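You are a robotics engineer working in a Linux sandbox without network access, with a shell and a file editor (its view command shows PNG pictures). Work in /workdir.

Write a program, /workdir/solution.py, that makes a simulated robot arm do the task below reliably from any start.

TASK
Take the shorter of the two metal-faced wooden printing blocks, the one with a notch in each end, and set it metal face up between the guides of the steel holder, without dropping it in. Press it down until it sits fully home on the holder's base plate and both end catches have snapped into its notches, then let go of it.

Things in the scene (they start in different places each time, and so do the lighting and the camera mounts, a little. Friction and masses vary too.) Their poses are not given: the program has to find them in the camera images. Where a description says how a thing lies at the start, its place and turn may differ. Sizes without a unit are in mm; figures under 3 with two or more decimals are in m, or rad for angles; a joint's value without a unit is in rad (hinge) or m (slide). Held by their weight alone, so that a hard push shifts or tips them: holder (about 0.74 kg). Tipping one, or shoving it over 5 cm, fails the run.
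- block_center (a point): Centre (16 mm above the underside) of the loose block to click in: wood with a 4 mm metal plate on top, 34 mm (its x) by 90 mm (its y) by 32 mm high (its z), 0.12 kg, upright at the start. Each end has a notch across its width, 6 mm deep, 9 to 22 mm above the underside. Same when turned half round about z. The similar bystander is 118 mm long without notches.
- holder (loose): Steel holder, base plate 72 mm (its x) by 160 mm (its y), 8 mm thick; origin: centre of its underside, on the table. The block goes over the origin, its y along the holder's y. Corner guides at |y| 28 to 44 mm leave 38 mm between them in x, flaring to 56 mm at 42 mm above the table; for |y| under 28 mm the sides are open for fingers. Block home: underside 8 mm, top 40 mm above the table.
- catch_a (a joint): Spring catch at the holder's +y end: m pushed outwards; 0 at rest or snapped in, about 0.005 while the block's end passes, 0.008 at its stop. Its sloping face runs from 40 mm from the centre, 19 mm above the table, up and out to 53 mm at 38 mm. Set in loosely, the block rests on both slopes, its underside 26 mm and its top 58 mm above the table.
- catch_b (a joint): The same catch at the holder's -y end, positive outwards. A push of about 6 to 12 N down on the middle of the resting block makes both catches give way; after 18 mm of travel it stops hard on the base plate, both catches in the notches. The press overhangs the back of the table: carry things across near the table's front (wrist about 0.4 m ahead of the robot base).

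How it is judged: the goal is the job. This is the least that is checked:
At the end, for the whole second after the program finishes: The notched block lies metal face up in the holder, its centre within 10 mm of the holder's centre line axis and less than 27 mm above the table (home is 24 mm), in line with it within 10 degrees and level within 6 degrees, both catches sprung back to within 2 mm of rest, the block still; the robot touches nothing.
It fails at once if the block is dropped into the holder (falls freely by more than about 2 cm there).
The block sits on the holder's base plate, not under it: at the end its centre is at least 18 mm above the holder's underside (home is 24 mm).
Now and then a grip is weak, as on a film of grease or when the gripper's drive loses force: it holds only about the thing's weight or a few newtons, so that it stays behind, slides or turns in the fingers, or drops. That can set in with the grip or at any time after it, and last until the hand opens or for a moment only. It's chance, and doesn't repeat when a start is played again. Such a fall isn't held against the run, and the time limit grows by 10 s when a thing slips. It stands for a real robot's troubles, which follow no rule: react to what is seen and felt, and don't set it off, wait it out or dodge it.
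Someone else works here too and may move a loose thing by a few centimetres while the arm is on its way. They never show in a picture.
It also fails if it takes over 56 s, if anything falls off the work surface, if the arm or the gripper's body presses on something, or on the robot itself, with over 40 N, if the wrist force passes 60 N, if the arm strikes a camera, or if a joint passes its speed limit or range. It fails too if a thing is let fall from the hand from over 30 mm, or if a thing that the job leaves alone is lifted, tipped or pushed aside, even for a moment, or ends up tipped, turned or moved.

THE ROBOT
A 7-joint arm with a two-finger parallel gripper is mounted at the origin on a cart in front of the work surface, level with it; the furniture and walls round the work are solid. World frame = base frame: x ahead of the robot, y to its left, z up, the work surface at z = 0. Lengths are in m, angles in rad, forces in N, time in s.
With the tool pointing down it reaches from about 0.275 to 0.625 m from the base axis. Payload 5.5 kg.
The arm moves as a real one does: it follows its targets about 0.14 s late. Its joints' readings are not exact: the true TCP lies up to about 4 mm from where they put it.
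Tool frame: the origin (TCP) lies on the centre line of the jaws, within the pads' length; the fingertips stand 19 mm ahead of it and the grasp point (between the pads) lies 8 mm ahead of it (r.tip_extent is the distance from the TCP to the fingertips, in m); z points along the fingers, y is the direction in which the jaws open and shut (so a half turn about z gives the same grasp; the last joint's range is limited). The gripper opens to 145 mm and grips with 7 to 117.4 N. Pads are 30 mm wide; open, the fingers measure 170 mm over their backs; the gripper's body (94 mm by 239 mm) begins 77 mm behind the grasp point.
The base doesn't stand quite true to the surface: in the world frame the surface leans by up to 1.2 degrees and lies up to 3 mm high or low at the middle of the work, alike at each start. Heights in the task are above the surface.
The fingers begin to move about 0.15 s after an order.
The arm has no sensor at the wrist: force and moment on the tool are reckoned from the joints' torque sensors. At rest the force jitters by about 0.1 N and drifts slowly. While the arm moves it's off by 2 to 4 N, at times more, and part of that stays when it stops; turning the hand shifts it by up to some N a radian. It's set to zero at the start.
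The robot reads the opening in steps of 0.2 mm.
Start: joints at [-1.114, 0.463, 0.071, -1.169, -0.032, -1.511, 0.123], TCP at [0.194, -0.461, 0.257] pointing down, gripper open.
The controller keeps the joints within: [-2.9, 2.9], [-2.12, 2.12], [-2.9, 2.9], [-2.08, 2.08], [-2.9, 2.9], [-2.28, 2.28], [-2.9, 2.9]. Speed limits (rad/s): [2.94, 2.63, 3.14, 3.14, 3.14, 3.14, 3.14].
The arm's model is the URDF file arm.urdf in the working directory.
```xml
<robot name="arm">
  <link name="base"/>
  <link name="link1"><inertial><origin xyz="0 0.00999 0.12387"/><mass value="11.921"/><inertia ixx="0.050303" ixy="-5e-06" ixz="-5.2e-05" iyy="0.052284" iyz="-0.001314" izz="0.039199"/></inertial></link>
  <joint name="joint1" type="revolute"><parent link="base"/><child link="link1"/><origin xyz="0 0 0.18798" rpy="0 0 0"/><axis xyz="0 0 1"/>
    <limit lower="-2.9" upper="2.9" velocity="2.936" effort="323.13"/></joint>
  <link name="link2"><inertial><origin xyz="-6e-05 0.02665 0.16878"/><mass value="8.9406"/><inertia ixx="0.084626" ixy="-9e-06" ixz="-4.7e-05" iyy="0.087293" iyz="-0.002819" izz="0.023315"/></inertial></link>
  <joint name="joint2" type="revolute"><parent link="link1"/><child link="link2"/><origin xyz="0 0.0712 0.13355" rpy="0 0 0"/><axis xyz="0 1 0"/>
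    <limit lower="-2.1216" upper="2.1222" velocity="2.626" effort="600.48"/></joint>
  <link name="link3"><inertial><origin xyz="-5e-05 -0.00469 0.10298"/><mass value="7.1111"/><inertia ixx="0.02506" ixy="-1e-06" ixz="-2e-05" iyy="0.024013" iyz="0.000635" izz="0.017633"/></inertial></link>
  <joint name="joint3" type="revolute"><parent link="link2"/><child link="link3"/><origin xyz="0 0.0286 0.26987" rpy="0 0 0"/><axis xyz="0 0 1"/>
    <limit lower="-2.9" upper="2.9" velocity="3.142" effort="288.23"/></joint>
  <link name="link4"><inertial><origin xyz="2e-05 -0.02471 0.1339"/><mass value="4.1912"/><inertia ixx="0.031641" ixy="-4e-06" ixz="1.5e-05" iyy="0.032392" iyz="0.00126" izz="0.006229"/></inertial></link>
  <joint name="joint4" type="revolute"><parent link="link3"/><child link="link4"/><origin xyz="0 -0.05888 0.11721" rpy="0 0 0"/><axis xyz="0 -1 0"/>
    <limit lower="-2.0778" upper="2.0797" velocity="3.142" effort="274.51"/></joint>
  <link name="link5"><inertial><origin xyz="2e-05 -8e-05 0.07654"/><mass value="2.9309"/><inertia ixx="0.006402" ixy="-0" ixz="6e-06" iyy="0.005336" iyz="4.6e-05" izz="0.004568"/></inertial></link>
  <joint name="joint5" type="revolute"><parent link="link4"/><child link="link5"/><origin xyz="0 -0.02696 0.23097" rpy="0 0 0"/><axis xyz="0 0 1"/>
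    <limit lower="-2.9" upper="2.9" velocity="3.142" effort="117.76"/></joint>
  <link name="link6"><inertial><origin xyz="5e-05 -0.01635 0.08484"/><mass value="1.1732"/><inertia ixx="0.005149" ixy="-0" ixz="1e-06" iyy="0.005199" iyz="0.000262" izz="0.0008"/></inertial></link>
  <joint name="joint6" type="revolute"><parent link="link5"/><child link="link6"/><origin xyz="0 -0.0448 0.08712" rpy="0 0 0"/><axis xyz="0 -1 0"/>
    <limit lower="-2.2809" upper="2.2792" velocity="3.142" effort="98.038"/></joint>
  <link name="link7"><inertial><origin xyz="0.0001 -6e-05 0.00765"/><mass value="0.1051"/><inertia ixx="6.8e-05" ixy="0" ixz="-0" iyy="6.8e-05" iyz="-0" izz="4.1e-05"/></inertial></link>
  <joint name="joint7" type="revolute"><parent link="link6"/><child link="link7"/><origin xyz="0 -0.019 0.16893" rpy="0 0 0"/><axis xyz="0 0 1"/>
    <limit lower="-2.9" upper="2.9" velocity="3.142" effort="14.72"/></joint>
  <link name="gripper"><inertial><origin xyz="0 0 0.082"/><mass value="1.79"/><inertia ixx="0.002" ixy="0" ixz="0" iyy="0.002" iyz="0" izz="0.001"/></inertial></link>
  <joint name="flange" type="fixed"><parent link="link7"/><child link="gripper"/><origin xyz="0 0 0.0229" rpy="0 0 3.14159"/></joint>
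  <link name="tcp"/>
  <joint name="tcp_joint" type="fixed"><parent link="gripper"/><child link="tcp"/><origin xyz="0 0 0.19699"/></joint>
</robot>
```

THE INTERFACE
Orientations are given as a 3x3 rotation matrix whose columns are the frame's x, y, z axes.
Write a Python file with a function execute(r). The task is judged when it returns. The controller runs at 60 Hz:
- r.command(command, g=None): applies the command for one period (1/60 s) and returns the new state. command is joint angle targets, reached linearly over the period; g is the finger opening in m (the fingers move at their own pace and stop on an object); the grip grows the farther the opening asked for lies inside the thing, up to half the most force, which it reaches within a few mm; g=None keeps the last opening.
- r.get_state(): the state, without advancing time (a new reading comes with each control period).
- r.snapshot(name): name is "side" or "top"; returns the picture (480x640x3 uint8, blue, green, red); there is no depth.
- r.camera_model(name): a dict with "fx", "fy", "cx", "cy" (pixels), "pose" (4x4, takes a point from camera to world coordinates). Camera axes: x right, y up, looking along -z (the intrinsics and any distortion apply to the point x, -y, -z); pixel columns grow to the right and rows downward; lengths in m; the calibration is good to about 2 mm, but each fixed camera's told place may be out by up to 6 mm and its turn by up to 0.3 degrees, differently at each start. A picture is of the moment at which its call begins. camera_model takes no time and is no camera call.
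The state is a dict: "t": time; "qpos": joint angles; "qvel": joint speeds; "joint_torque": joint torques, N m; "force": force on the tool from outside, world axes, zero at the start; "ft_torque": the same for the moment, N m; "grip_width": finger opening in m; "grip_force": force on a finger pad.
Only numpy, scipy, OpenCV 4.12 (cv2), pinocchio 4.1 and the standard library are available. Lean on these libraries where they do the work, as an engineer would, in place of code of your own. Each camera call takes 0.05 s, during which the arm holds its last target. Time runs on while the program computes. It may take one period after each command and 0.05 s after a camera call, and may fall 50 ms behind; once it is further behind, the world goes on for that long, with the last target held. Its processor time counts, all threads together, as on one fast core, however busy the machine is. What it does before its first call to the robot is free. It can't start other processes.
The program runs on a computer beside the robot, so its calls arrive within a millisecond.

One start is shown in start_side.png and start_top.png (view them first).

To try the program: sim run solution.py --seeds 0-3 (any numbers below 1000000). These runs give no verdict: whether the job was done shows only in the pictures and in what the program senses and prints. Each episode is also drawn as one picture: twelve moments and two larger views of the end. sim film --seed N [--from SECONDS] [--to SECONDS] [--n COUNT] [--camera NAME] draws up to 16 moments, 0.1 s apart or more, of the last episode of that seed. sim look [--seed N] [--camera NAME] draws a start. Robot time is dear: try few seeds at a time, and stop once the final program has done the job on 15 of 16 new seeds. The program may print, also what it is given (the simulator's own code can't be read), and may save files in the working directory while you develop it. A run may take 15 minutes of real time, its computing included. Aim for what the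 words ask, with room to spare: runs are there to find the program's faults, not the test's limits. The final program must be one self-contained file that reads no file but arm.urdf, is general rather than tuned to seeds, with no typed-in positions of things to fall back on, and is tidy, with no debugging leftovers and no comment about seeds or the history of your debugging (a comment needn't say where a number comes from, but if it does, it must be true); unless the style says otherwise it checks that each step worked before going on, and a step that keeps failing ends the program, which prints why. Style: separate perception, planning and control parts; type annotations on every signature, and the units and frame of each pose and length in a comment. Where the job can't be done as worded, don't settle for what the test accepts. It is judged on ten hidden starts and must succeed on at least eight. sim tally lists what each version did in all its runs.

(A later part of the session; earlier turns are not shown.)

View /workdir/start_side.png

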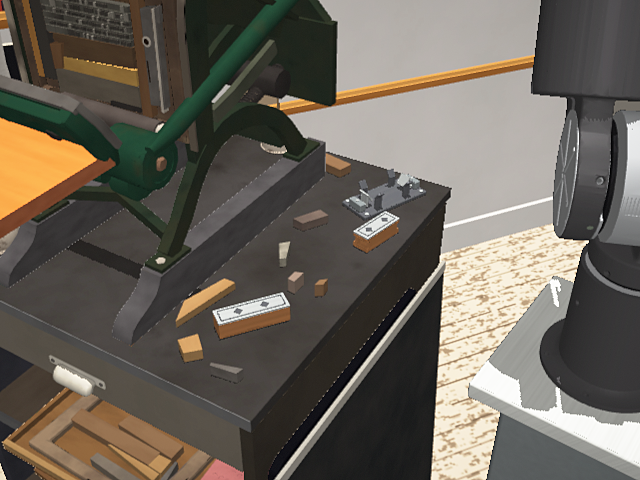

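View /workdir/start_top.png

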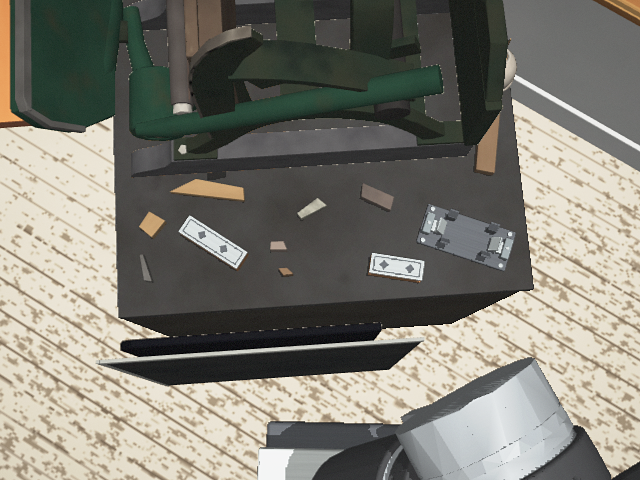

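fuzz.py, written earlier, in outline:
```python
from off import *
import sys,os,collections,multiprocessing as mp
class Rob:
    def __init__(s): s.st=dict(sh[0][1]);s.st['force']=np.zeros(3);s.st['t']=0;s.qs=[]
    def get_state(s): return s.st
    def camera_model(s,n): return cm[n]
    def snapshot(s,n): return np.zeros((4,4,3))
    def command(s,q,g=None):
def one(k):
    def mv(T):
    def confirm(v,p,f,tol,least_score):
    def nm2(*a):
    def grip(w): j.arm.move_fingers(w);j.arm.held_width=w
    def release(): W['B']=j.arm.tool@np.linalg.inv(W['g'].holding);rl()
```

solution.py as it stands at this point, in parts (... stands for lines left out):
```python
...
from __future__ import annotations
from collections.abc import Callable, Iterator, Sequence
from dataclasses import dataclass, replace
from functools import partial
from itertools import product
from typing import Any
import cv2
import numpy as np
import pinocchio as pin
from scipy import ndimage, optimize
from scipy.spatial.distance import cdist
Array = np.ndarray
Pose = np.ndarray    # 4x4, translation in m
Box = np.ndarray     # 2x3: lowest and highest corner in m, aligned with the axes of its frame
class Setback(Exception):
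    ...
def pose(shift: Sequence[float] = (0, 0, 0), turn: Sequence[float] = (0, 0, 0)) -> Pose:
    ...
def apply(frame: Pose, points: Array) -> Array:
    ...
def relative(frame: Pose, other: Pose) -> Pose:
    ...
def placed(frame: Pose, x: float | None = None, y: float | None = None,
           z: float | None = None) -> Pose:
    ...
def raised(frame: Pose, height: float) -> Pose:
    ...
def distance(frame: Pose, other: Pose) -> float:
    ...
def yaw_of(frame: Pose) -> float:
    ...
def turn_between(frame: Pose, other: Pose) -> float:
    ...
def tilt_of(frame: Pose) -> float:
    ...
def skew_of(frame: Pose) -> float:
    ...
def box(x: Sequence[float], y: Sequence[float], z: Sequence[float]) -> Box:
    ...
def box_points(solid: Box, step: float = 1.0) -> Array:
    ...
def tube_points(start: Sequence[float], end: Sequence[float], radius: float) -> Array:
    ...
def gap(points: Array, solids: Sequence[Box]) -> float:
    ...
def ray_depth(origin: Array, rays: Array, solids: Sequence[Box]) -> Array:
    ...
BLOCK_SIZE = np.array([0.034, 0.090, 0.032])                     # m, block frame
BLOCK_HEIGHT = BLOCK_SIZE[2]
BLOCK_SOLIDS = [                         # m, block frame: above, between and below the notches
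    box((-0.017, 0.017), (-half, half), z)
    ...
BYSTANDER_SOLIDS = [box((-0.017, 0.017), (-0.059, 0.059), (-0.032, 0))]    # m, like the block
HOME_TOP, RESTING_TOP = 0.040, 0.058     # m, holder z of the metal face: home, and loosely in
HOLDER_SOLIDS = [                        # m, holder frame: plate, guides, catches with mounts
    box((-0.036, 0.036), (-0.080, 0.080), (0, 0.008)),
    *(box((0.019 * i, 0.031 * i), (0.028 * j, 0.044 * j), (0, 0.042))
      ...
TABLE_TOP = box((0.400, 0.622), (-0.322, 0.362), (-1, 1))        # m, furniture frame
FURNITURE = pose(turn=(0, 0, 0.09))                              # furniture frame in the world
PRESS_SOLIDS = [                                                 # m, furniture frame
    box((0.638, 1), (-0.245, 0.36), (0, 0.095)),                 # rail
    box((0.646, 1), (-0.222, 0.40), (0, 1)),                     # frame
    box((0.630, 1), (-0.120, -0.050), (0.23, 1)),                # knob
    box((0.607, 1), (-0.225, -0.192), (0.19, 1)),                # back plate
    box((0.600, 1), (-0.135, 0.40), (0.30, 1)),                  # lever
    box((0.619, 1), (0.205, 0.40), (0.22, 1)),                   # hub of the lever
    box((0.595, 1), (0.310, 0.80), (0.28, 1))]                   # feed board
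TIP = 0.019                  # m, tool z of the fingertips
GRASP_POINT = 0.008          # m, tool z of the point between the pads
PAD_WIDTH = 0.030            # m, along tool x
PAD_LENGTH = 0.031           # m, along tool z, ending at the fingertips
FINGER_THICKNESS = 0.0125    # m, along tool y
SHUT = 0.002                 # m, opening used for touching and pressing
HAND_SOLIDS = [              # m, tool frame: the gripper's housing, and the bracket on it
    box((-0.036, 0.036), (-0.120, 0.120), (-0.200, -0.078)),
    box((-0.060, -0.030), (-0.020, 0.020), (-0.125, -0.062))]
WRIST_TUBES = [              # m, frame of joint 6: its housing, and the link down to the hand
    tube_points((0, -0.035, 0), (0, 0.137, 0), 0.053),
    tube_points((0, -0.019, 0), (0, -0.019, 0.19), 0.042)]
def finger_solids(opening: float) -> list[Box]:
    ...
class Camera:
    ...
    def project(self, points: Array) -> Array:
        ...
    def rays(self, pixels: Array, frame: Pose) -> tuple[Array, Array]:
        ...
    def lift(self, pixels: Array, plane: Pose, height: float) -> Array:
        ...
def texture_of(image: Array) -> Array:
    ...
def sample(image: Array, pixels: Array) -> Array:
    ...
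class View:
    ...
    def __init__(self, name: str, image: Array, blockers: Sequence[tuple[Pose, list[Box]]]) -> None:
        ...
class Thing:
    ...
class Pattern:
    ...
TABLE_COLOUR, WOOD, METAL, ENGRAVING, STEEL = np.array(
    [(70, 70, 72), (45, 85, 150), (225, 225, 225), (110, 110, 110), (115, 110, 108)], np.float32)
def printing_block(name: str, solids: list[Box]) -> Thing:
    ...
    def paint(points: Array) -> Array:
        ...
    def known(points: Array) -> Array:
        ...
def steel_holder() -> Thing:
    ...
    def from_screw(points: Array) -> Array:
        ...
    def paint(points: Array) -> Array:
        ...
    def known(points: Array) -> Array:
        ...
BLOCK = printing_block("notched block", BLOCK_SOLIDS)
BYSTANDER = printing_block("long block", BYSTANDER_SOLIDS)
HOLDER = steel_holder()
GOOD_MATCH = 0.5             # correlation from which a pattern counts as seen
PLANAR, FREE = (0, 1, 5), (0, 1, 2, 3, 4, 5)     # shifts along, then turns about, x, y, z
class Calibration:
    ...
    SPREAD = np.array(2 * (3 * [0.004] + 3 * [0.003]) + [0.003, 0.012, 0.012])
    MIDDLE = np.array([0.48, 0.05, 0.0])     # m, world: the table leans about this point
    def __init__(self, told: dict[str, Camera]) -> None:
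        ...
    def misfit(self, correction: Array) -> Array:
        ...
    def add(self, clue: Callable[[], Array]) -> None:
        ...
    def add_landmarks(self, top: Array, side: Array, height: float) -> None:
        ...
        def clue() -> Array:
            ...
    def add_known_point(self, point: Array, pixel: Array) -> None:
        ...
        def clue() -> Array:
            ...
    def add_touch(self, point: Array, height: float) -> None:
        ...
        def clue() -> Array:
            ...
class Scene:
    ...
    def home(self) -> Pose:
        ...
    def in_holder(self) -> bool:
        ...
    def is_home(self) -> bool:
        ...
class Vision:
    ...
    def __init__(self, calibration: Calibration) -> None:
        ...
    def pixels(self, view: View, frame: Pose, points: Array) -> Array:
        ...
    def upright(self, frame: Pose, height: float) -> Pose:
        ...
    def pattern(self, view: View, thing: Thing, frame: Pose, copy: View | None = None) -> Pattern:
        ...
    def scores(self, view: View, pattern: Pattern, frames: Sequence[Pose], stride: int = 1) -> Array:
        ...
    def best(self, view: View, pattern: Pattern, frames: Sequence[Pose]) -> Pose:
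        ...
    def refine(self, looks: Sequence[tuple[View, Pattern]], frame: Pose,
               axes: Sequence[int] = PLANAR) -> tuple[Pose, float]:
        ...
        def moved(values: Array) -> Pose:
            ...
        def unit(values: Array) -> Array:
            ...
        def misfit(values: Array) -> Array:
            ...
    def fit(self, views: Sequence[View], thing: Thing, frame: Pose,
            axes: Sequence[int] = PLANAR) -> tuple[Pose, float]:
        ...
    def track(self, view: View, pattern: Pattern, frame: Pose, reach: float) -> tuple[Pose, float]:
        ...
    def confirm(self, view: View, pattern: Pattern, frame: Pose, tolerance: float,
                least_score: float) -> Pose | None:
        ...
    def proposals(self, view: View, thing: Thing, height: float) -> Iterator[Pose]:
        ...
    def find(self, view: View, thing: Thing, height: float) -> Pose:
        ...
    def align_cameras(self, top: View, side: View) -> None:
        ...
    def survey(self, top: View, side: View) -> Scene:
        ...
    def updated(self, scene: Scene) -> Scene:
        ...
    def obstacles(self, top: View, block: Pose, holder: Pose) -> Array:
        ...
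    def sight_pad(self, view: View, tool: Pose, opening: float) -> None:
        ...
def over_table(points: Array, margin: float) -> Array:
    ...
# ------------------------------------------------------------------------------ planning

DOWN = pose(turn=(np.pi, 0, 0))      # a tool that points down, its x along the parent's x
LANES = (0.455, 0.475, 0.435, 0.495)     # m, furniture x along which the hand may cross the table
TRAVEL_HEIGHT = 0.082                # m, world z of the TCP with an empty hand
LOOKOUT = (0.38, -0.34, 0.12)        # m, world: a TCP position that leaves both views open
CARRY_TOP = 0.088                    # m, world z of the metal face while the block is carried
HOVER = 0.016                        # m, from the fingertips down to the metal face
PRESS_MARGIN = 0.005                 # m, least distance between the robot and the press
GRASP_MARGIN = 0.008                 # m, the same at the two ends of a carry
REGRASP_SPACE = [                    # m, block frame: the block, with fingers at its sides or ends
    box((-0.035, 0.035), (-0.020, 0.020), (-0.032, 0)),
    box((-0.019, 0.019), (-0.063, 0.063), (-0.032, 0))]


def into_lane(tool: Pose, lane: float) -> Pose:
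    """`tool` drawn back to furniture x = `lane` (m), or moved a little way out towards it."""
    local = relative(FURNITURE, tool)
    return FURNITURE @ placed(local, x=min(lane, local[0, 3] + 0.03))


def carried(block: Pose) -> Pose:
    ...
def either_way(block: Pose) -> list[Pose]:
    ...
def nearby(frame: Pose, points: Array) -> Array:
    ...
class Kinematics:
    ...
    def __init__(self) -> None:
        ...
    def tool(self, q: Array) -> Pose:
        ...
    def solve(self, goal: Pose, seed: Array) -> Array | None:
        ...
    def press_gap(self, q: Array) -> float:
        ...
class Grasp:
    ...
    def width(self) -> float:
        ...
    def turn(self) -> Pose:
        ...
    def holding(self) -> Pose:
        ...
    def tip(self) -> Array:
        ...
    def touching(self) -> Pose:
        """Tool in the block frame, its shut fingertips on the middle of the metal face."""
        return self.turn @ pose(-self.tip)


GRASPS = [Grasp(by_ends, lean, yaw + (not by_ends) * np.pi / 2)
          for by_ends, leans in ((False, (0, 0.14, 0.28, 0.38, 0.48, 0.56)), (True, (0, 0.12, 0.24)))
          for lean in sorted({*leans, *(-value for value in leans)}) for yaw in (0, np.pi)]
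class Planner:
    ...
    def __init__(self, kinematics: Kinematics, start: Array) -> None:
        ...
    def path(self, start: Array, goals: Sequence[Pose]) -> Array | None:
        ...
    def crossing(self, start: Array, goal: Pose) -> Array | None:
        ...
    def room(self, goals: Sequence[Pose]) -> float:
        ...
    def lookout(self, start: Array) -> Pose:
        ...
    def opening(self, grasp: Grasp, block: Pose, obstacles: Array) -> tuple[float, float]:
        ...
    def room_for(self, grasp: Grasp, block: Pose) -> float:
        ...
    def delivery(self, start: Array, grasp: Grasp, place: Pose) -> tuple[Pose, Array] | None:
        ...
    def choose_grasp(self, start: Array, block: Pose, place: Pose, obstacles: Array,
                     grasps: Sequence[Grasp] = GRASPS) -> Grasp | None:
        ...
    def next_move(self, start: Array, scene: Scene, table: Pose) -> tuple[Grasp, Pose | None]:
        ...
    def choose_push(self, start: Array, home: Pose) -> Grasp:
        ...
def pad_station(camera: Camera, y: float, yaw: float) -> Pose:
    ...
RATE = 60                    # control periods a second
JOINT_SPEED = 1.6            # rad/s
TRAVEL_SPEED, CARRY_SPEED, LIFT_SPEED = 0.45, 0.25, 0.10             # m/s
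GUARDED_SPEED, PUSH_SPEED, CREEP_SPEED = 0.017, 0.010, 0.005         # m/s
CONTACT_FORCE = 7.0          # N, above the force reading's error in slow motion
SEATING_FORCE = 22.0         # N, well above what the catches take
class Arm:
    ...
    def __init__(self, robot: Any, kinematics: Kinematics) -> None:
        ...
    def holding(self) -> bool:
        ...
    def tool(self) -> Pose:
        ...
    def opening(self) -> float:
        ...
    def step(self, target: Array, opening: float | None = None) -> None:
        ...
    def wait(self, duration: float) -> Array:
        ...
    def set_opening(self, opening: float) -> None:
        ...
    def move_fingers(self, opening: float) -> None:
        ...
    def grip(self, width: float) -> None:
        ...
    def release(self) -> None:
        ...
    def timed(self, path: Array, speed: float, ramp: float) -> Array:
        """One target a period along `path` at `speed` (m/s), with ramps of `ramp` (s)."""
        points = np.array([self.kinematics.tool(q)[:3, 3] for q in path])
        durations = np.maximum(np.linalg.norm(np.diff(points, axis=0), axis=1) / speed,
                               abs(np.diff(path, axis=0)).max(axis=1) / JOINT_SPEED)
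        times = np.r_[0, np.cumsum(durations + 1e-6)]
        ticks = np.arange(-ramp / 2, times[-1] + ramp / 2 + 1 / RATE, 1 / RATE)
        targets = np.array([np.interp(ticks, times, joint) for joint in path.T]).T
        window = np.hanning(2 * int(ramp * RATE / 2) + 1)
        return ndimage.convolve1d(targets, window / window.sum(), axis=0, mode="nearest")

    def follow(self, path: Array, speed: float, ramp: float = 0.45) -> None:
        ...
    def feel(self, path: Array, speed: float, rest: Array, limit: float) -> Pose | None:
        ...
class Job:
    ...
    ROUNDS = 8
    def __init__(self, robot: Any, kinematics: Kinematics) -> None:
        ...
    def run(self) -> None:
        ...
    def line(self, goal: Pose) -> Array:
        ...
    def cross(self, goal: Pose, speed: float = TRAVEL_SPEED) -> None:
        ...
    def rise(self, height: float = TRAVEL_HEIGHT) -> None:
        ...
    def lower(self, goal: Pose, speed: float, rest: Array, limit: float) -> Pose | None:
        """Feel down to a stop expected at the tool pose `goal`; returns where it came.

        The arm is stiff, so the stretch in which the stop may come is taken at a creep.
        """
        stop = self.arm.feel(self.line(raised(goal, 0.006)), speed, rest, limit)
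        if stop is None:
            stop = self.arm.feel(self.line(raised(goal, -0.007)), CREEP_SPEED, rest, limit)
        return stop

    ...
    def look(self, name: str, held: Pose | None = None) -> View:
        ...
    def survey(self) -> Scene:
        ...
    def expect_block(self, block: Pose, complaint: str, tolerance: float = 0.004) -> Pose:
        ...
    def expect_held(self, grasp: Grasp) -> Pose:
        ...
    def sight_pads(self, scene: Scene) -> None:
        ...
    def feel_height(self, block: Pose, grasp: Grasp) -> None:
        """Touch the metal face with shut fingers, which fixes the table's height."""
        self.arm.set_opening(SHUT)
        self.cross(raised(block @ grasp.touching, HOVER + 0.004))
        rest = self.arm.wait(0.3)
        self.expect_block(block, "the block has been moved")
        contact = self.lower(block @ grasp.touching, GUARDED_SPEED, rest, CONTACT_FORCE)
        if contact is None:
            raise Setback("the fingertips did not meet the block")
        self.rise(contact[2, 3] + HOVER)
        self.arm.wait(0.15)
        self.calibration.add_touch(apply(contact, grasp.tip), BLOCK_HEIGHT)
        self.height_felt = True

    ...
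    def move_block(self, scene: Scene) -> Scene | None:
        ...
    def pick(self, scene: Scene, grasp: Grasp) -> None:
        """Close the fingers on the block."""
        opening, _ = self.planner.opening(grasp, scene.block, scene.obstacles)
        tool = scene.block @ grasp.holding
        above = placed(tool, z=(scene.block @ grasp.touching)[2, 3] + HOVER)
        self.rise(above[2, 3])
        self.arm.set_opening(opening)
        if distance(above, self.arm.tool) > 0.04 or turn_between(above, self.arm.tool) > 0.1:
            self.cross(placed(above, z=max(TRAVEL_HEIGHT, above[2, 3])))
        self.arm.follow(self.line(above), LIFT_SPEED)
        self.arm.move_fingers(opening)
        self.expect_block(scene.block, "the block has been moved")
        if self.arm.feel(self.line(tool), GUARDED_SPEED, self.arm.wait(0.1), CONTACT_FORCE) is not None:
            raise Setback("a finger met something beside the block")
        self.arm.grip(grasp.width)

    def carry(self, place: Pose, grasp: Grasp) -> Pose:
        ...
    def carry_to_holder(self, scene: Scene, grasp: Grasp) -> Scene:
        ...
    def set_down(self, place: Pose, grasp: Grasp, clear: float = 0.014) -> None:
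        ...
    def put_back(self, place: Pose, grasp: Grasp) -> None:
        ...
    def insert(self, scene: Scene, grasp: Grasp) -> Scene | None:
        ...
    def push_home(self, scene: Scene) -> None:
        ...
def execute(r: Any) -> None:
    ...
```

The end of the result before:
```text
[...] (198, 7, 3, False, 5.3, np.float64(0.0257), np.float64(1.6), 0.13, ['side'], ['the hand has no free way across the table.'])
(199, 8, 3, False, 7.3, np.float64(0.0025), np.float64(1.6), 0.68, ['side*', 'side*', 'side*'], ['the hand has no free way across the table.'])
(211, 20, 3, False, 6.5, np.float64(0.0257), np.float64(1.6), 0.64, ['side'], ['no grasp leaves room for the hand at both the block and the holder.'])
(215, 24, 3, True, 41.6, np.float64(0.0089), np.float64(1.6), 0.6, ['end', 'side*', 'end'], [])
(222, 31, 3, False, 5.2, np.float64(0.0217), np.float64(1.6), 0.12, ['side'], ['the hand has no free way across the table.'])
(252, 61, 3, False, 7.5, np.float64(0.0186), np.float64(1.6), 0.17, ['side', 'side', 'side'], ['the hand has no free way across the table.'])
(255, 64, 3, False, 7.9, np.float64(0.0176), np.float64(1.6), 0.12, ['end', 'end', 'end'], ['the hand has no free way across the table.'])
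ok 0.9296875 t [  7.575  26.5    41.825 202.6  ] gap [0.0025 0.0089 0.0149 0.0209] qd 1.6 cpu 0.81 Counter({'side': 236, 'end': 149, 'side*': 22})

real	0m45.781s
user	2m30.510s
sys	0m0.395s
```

```bash
cd /workdir; export OMP_NUM_THREADS=1; cat > why.py <<'E'
from fuzz import *
import traceback
oc=Job.cross;ol=Job.line;seen=set()
def diag(j,goal,kind):
    if K in seen: return
    seen.add(K);k=j.kinematics;q=k.solve(goal,j.planner.middle)
    print(K,kind,[f.name for f in traceback.extract_stack()[-5:-2]],'from',P(j.arm.tool).round(3),j.arm.target.round(2),'gap %.3f'%k.press_gap(j.arm.target),'\n     to',P(goal).round(3),None if q is None else (q.round(2),round(k.press_gap(q),3)))
def cross(j,g,*a):
    try: return oc(j,g,*a)
    except Setback: diag(j,g,'cross');raise
def line(j,g):
    try: return ol(j,g)
    except Setback: diag(j,g,'line');raise
Job.cross=cross;Job.line=line
for K in map(int,sys.argv[1:]): one(K)
E
python3 why.py 43 65 70 92 94 100 124 137 141 198 199 255; sed -n '/^class Planner/,/^def pad_station/p' solution.py
```

```text
43 line ['move_block', 'insert', 'lower'] from [  0.493  -0.146   0.046 -68.524 152.498] [ 0.05  0.59  0.07 -2.02 -0.96 -0.63  2.12] gap 0.052 
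     to [  0.493  -0.146   0.033 -68.524 152.498] None
65 cross ['run', 'move_block', 'feel_height'] from [   0.38    -0.34     0.12  -137.051  180.   ] [-0.68  0.58  0.07 -1.43 -0.04 -1.14  1.79] gap 1.000 
     to [   0.508    0.227    0.076 -113.431  147.914] (array([ 0.12,  0.56,  0.07, -1.72,  0.72, -0.67,  1.62]), np.float64(0.019))
70 cross ['one', 'run', 'survey'] from [  0.469   0.331   0.082 -15.669 147.914] [ 0.96  0.63  0.07 -1.84 -0.94 -0.74  2.03] gap 1.000 
     to [   0.38    -0.34     0.12  -148.933  180.   ] (array([-0.68,  0.58,  0.07, -1.43, -0.04, -1.14,  2.  ]), np.float64(1.0))
92 cross ['run', 'move_block', 'feel_height'] from [   0.38   -0.34    0.12 -120.58  180.  ] [-0.68  0.58  0.07 -1.43 -0.04 -1.14  1.51] gap 1.000 
     to [   0.482    0.242    0.076 -100.604  147.914] (array([ 0.12,  0.59,  0.07, -1.66,  0.69, -0.81,  1.46]), np.float64(0.032))
94 cross ['one', 'run', 'survey'] from [  0.477   0.254   0.082 -21.036 152.498] [ 0.81  0.55  0.07 -1.92 -0.84 -0.68  1.91] gap 0.087 
     to [   0.38    -0.34     0.12  -143.577  180.   ] (array([-0.68,  0.58,  0.07, -1.43, -0.04, -1.14,  1.91]), np.float64(1.0))
100 cross ['run', 'move_block', 'feel_height'] from [   0.38    -0.34     0.12  -125.208  180.   ] [-0.68  0.58  0.07 -1.43 -0.04 -1.14  1.59] gap 1.000 
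     to [   0.517    0.086    0.073 -140.719  171.979] (array([ 0.16,  0.57,  0.07, -1.61,  0.03, -0.84,  2.66]), np.float64(0.024))
124 cross ['run', 'move_block', 'feel_height'] from [  0.38   -0.34    0.12  -61.132 180.   ] [-0.68  0.58  0.07 -1.43 -0.04 -1.14  0.47] gap 1.000 
     to [  0.562   0.076   0.073  -4.185 171.979] (array([ 0.21,  0.65,  0.07, -1.49, -0.12, -0.87,  0.4 ]), np.float64(0.023))
137 cross ['run', 'move_block', 'carry_to_holder'] from [  0.52   -0.168   0.095 -15.994 166.249] [-0.26  0.5   0.07 -1.7  -0.08 -0.7   0.13] gap 0.065 
     to [  0.453   0.046   0.095 -15.994 166.249] None
141 cross ['run', 'move_block', 'carry_to_holder'] from [   0.497   -0.197    0.095 -163.286  173.125] [-0.38  0.59  0.07 -1.5   0.04 -0.96  2.51] gap 0.056 
     to [   0.454    0.032    0.095 -163.286  173.125] None
198 cross ['one', 'run', 'survey'] from [  0.469   0.331   0.082 -15.669 147.914] [ 0.96  0.63  0.07 -1.84 -0.94 -0.74  2.03] gap 1.000 
     to [   0.38    -0.34     0.12  -148.933  180.   ] (array([-0.68,  0.58,  0.07, -1.43, -0.04, -1.14,  2.  ]), np.float64(1.0))
199 cross ['run', 'move_block', 'feel_height'] from [  0.38  -0.34   0.12 -89.14 180.  ] [-0.68  0.58  0.07 -1.43 -0.04 -1.14  0.96] gap 1.000 
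     to [  0.512   0.099   0.073 -33.073 171.979] (array([ 0.32,  0.58,  0.07, -1.63, -0.2 , -0.85,  1.09]), np.float64(0.024))
255 cross ['run', 'move_block', 'feel_height'] from [  0.38   -0.34    0.12  -22.419 180.   ] [-0.68  0.58  0.07 -1.43 -0.04 -1.14 -0.21] gap 1.000 
     to [  0.563   0.081   0.074  25.536 166.249] (array([ 0.14,  0.59,  0.07, -1.6 ,  0.03, -0.72, -0.27]), np.float64(0.021))
class Planner:
    """Chooses grasps and paths that keep clear of the press and of the things on the table."""

    def __init__(self, kinematics: Kinematics, start: Array) -> None:
        self.kinematics = kinematics
        # Joint angles (rad) over the middle of the work, from which single poses are solved.
        self.middle = np.array([0.1, 0.6, start[2], -1.5, 0.0, -1.05, 0.0])

    def path(self, start: Array, goals: Sequence[Pose]) -> Array | None:
        """Joint angles along straight lines through the tool poses, if reachable and free."""
        path = [start]
        for goal in goals:
            begin = self.kinematics.tool(path[-1])
            shift, turn = goal[:3, 3] - begin[:3, 3], pin.log3(goal[:3, :3] @ begin[:3, :3].T)
            count = int(max(np.linalg.norm(shift) / 0.015, np.linalg.norm(turn) / 0.12)) + 1
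            for share in np.arange(1, count + 1) / count:
                between = placed(pose(turn=share * turn) @ begin, *(begin[:3, 3] + share * shift))
                q = self.kinematics.solve(between, path[-1])
                if q is None or self.kinematics.press_gap(q) < PRESS_MARGIN:
                    return None
                path.append(q)
        return np.array(path)

    def crossing(self, start: Array, goal: Pose) -> Array | None:
        """A path to `goal` that travels and turns the hand near the table's front."""
        begin = self.kinematics.tool(start)
        height = max(min(begin[2, 3], TRAVEL_HEIGHT + 0.03), goal[2, 3])
        for lane in LANES:
            # Turning in two halves lets the hand go the long way round if joint 7 needs that.
            end = self.kinematics.solve(into_lane(goal, lane), self.middle)
            if end is None:
                continue
            first = placed(into_lane(begin, lane), z=max(height, begin[2, 3]))
            last = placed(into_lane(goal, lane), z=height)
            half = placed(self.kinematics.tool((start + end) / 2), *(first + last)[:3, 3] / 2)
            middle = [half] if abs(end[6] - start[6]) > 2.0 else []
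            path = self.path(start, [first, *middle, last, placed(goal, z=height), goal])
            if path is not None:
                return path
        return None

    def room(self, goals: Sequence[Pose]) -> float:
        """Least distance (m) to the press at these tool poses; 0 if one is out of reach."""
        q, least = self.middle, 1.0
        for goal in goals:
            q = self.kinematics.solve(goal, q)
            if q is None:
                return 0.0
            least = min(least, self.kinematics.press_gap(q))
        return least

    def lookout(self, start: Array) -> Pose:
        """The tool pose, pointing down, from which to survey; joint 7 turns little on the way."""
        q = self.kinematics.solve(pose(LOOKOUT, (0, 0, -1)) @ DOWN, self.middle)
        q[6] = np.clip(start[6], -2, 2)
        return self.kinematics.tool(q)

    def opening(self, grasp: Grasp, block: Pose, obstacles: Array) -> tuple[float, float]:
        """The opening (m) that leaves the fingers most room, and that room (m)."""
        points = nearby(block @ grasp.holding, obstacles)
        options = [(min(play, gap(points, finger_solids(grasp.width + 2 * play))), play)
                   for play in np.arange(0.003, 0.0101, 0.001)]
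        room, play = max(options)
        return grasp.width + 2 * play, room

    def room_for(self, grasp: Grasp, block: Pose) -> float:
        """Distance (m) to the press while a block at this pose is lifted or lowered."""
        tool = block @ grasp.holding
        return self.room([carried(block) @ grasp.holding, tool])

    def delivery(self, start: Array, grasp: Grasp, place: Pose) -> tuple[Pose, Array] | None:
        """Which way round to put the held block at `place`, and the path to above it."""
        tool = self.kinematics.tool(start)
        options = []
        for block in either_way(place):
            room = self.room_for(grasp, block)
            turn = turn_between(tool, block @ grasp.holding)
            if room > PRESS_MARGIN:
                options.append((min(room, 0.02) - 0.002 * turn, len(options), block))
        for _, _, block in sorted(options, reverse=True):
            path = self.crossing(start, carried(block) @ grasp.holding)
            if path is not None:
                return block, path
        return None

    def choose_grasp(self, start: Array, block: Pose, place: Pose, obstacles: Array,
                     grasps: Sequence[Grasp] = GRASPS) -> Grasp | None:
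        """The grasp with most room for fingers, hand and wrist, both at `block` and at `place`."""
        options = []
        for grasp in grasps:
            press_room = min(self.room_for(grasp, block),
                             max(self.room_for(grasp, way) for way in either_way(place)))
            if press_room < GRASP_MARGIN:
                continue
            _, finger_room = self.opening(grasp, block, obstacles)
            turn = abs(self.kinematics.solve(block @ grasp.holding, self.middle)[6] - start[6])
            merit = (min(press_room / 0.022, 1) + 2 * min(finger_room / 0.007, 1)
                     - 0.6 * abs(grasp.lean) - 0.35 * grasp.by_ends - 0.03 * turn)
            if finger_room > 0.0015:
                options.append((merit, len(options), grasp))
        for _, _, grasp in sorted(options, reverse=True):
            approach = self.crossing(start, carried(block) @ grasp.holding)
            if approach is not None and self.delivery(approach[-1], grasp, place):
                return grasp
        return None

    def next_move(self, start: Array, scene: Scene, table: Pose) -> tuple[Grasp, Pose | None]:
        """A grasp that serves the holder; failing that, a grasp and a place to regrasp at."""
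        grasp = self.choose_grasp(start, scene.block, scene.home, scene.obstacles)
        if grasp is not None:
            return grasp, None
        spots = [table @ FURNITURE @ pose((x, y, BLOCK_HEIGHT))
                 for x in np.arange(0.43, 0.495, 0.015) for y in np.arange(-0.14, 0.26, 0.01)]
        upright = [grasp for grasp in GRASPS if abs(grasp.lean) < 0.3]
        free = [spot for spot in spots if gap(nearby(spot, scene.obstacles), REGRASP_SPACE) > 0.005]
        for spot in sorted(free, key=partial(distance, scene.block))[:12:3]:
            grasp = self.choose_grasp(start, scene.block, spot, scene.obstacles, upright)
            if grasp is not None and self.choose_grasp(self.middle, spot, scene.home, scene.obstacles):
                return grasp, spot
        raise Setback("no grasp leaves room for the hand at both the block and the holder")

    def choose_push(self, start: Array, home: Pose) -> Grasp:
        """How to hold the shut hand for pressing on the block; `home` is its home pose."""
        options = []
        for grasp in GRASPS:
            tool = home @ grasp.touching
            if grasp.by_ends:    # a leaning hand then touches along the block's centre line
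                room = self.room([raised(tool, RESTING_TOP - HOME_TOP + HOVER), tool])
                turn = turn_between(tool, self.kinematics.tool(start))
                options.append((min(room, 0.025) - 0.01 * abs(grasp.lean) - 0.01 * turn,
                                len(options), grasp))
        return max(options)[2]


def pad_station(camera: Camera, y: float, yaw: float) -> Pose:
```

```bash
cd /workdir; export OMP_NUM_THREADS=1; python3 - <<'E'
s=open('solution.py').read()
def rep(a,b):
    global s
    assert a in s,a
    s=s.replace(a,b)
def cut(a,b,new):
    global s
    i=s.index(a);j=s.index(b,i) if b else len(s);s=s[:i]+new+s[j:]
rep('''def into_lane(''','''def within_reach(tool: Pose) -> Pose:
    """`tool`, moved away from the base if the elbow could not fold far enough for it."""
    wrist = apply(tool, WRIST) - SHOULDER
    radius = np.linalg.norm(wrist[:2])
    short = max(np.sqrt(max(LEAST_REACH ** 2 - wrist[2] ** 2, 0)) - radius, 0)
    return pose((*wrist[:2] * short / radius, 0)) @ tool


def into_lane(''')
rep("    return FURNITURE @ placed(local, x=min(lane, local[0, 3] + 0.03))","    return within_reach(FURNITURE @ placed(local, x=min(lane, local[0, 3] + 0.03)))")
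rep('''REGRASP_SPACE = [ ''','''SHOULDER = np.array([0, 0, 0.3215])  # m, world: where joints 1 and 2 meet
WRIST = np.array([0, 0, -0.389])     # m, tool frame: where joints 6 and 7 meet
LEAST_REACH = 0.388                  # m, from SHOULDER to WRIST, a little short of the elbow's limit
REGRASP_SPACE = [ ''')
cut("    def path(self","    def lookout",'''    def path(self, start: Array, goals: Sequence[Pose], margin: float = PRESS_MARGIN) -> Array | None:
        """Joint angles along lines through the tool poses, at least `margin` (m) from the press."""
        path = [start]
        for goal in goals:
            begin = self.kinematics.tool(path[-1])
            shift, turn = goal[:3, 3] - begin[:3, 3], pin.log3(goal[:3, :3] @ begin[:3, :3].T)
            count = int(max(np.linalg.norm(shift) / 0.015, np.linalg.norm(turn) / 0.12)) + 1
            for share in np.arange(1, count + 1) / count:
                between = placed(pose(turn=share * turn) @ begin, *(begin[:3, 3] + share * shift))
                q = self.kinematics.solve(within_reach(between), path[-1])
                if q is None or self.kinematics.press_gap(q) < margin:
                    return None
                path.append(q)
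        return np.array(path)

    def crossing(self, start: Array, goal: Pose) -> Array | None:
        """A path to `goal` that travels and turns the hand near the table's front."""
        begin = self.kinematics.tool(start)
        height = max(min(begin[2, 3], TRAVEL_HEIGHT), goal[2, 3])
        roomy = min(0.025, self.kinematics.press_gap(start), self.room([goal])) - 0.003
        for margin, lane in product((max(roomy, PRESS_MARGIN), PRESS_MARGIN), LANES):
            first, last = into_lane(begin, lane), into_lane(placed(goal, z=height), lane)
            end = self.kinematics.solve(last, self.middle)
            if end is None:
                continue
            # Turning in two halves lets the hand go the long way round if joint 7 needs that.
            half = placed(self.kinematics.tool((start + end) / 2), *(first + last)[:3, 3] / 2)
            middle = [half] if abs(end[6] - start[6]) > 2.0 else []
            path = self.path(start, [first, *middle, last, placed(goal, z=height), goal], margin)
            if path is not None:
                return path
        return None

    def room(self, goals: Sequence[Pose]) -> float:
        """Least distance (m) to the press at these tool poses; 0 if one is out of reach."""
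        q, least = self.middle, 1.0
        for goal in goals:
            q = self.kinematics.solve(goal, q)
            if q is None or distance(goal, within_reach(goal)) > 0:
                return 0.0
            least = min(least, self.kinematics.press_gap(q))
        return least

''')
rep("return self.room([carried(block) @ grasp.holding, tool])","return self.room([carried(block) @ grasp.holding, tool, raised(tool, -OVERTRAVEL)])")
rep("self.line(raised(goal, -0.007))","self.line(raised(goal, -OVERTRAVEL))")
rep('''PRESS_MARGIN = 0.005 ''','''OVERTRAVEL = 0.007                   # m, how far past its expected place a stop is felt for
PRESS_MARGIN = 0.005 ''')
rep('''        upright = [grasp for grasp in GRASPS if abs(grasp.lean) < 0.3]
''','')
rep("spot, scene.obstacles, upright)","spot, scene.obstacles)")
rep('''place: Pose, obstacles: Array,
                     grasps: Sequence[Grasp] = GRASPS) -> Grasp | None:''','place: Pose, obstacles: Array) -> Grasp | None:')
rep("for grasp in grasps:","for grasp in GRASPS:")
rep('''            if approach is not None and self.delivery(approach[-1], grasp, place):
''','''            if (approach is not None and self.delivery(approach[-1], grasp, place)
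                    and self.crossing(start, grasp.hovering(block)) is not None):
''')
rep('''        return self.turn @ pose(-self.tip)
''','''        return self.turn @ pose(-self.tip)

    def hovering(self, block: Pose) -> Pose:
        """The tool's pose just above that touch on a block at this pose."""
        return raised(block @ self.touching, HOVER)
''')
rep("self.cross(raised(block @ grasp.touching, HOVER + 0.004))","self.cross(grasp.hovering(block))")
rep("z=(scene.block @ grasp.touching)[2, 3] + HOVER)","z=grasp.hovering(scene.block)[2, 3])")
rep("HOVER = 0.016 ","HOVER = 0.018 ")
rep('''        durations = np.maximum(np.linalg.norm(np.diff(points, axis=0), axis=1) / speed,
                               abs(np.diff(path, axis=0)).max(axis=1) / JOINT_SPEED)
''','''        # The ramps round off corners, the more the faster; so go slowly near the press.
        gaps = ndimage.minimum_filter1d([self.kinematics.press_gap(q) for q in path], 3)[1:]
        pace = np.clip(gaps / 0.04, 0.25, 1.0)
        durations = np.maximum(
            np.linalg.norm(np.diff(points, axis=0), axis=1) / np.minimum(speed, pace * TRAVEL_SPEED),
            abs(np.diff(path, axis=0)).max(axis=1) / (pace * JOINT_SPEED))
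''')
open('solution.py','w').write(s)
E
time python3 fuzz.py 4
```

```text
(50, 51, 0, True, 40.3, np.float64(0.011), np.float64(1.6), 0.96, ['side*', 'side'], [])
(66, 3, 1, False, 8.4, np.float64(0.0093), np.float64(1.6), 0.89, ['side'], ['no grasp leaves room for the hand at both the block and the holder.'])
(70, 7, 1, False, 5.8, np.float64(0.0262), np.float64(1.6), 0.16, ['side'], ['the hand has no free way across the table.'])
(71, 8, 1, True, 43.8, np.float64(0.0109), np.float64(1.6), 0.89, ['side*', 'side*', 'end'], [])
(87, 24, 1, True, 43.6, np.float64(0.0089), np.float64(1.6), 0.82, ['end', 'side*', 'end'], [])
(93, 30, 1, False, 7.0, np.float64(0.0201), np.float64(1.6), 0.62, ['side'], ['no grasp leaves room for the hand at both the block and the holder.'])
(94, 31, 1, False, 5.9, np.float64(0.0184), np.float64(1.6), 0.18, ['side'], ['the hand has no free way across the table.'])
(100, 37, 1, True, 42.2, np.float64(0.011), np.float64(1.6), 0.75, ['end', 'side*', 'end'], [])
(112, 49, 1, True, 43.5, np.float64(0.0089), np.float64(1.6), 0.81, ['end', 'side*', 'end'], [])
(119, 56, 1, True, 43.7, np.float64(0.0089), np.float64(1.6), 0.82, ['side*', 'side*', 'end'], [])
(127, 64, 1, False, 8.4, np.float64(0.0176), np.float64(1.6), 0.86, ['end'], ['no grasp leaves room for the hand at both the block and the holder.'])
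(132, 5, 2, True, 48.5, np.float64(0.0174), np.float64(1.6), 0.18, ['side', 'end'], ['this grasp has no room where the block is to go.'])
(133, 6, 2, True, 41.1, np.float64(0.0124), np.float64(1.6), 0.44, ['end', 'side'], ['the hand has no free way across the table.'])
(135, 8, 2, True, 42.5, np.float64(0.0109), np.float64(1.6), 0.79, ['side*', 'end'], [])
(137, 10, 2, True, 44.7, np.float64(0.0166), np.float64(1.6), 0.22, ['end', 'end'], ['the hand has no free way across the table.'])
(140, 13, 2, True, 45.4, np.float64(0.025), np.float64(1.6), 0.37, ['end', 'end'], ['the hand has no free way across the table.'])
(141, 14, 2, True, 40.8, np.float64(0.0218), np.float64(1.6), 0.21, ['end', 'side'], ['the hand has no free way across the table.'])
(162, 35, 2, True, 44.2, np.float64(0.0259), np.float64(1.6), 0.2, ['end', 'end'], ['the hand has no free way across the table.'])
(163, 36, 2, True, 45.0, np.float64(0.0236), np.float64(1.6), 0.25, ['end', 'end'], ['the hand has no free way across the table.'])
(172, 45, 2, True, 43.2, np.float64(0.0229), np.float64(1.6), 0.2, ['side', 'end'], ['this grasp has no room where the block is to go.'])
(178, 51, 2, True, 45.4, np.float64(0.011), np.float64(1.6), 1.02, ['side*', 'side'], [])
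(179, 52, 2, True, 43.2, np.float64(0.0262), np.float64(1.6), 0.18, ['side', 'side'], ['this grasp has no room where the block is to go.'])
(183, 56, 2, True, 43.0, np.float64(0.0089), np.float64(1.6), 0.8, ['side*', 'end'], [])
(184, 57, 2, True, 45.3, np.float64(0.012), np.float64(1.6), 0.2, ['side', 'end'], ['this grasp has no room where the block is to go.'])
(188, 61, 2, False, 27.0, np.float64(0.0113), np.float64(1.6), 0.4, ['side'], ['no grasp leaves room for the hand at both the block and the holder.', 'this grasp has no room where the block is to go.'])
(191, 64, 2, True, 44.5, np.float64(0.0202), np.float64(1.6), 0.2, ['end', 'end'], ['the hand has no free way across the table.'])
(194, 3, 3, False, 8.4, np.float64(0.0093), np.float64(1.6), 0.97, ['side'], ['no grasp leaves room for the hand at both the block and the holder.'])
(198, 7, 3, False, 5.8, np.float64(0.0262), np.float64(1.6), 0.17, ['side'], ['the hand has no free way across the table.'])
(199, 8, 3, True, 43.2, np.float64(0.011), np.float64(1.6), 0.82, ['side*', 'side*', 'end'], [])
(211, 20, 3, False, 6.5, np.float64(0.0263), np.float64(1.6), 1.13, ['side'], ['no grasp leaves room for the hand at both the block and the holder.'])
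(215, 24, 3, True, 43.4, np.float64(0.0089), np.float64(1.6), 0.8, ['end', 'side*', 'end'], [])
(222, 31, 3, False, 5.9, np.float64(0.0184), np.float64(1.6), 0.23, ['side'], ['the hand has no free way across the table.'])
ok 0.9609375 t [21.45 27.3  43.25 48.5 ] gap [0.0057 0.0092 0.0156 0.0219] qd 1.6 cpu 1.13 Counter({'side': 218, 'end': 162, 'side*': 20})

real	0m54.656s
user	3m5.826s
sys	0m0.526s
```

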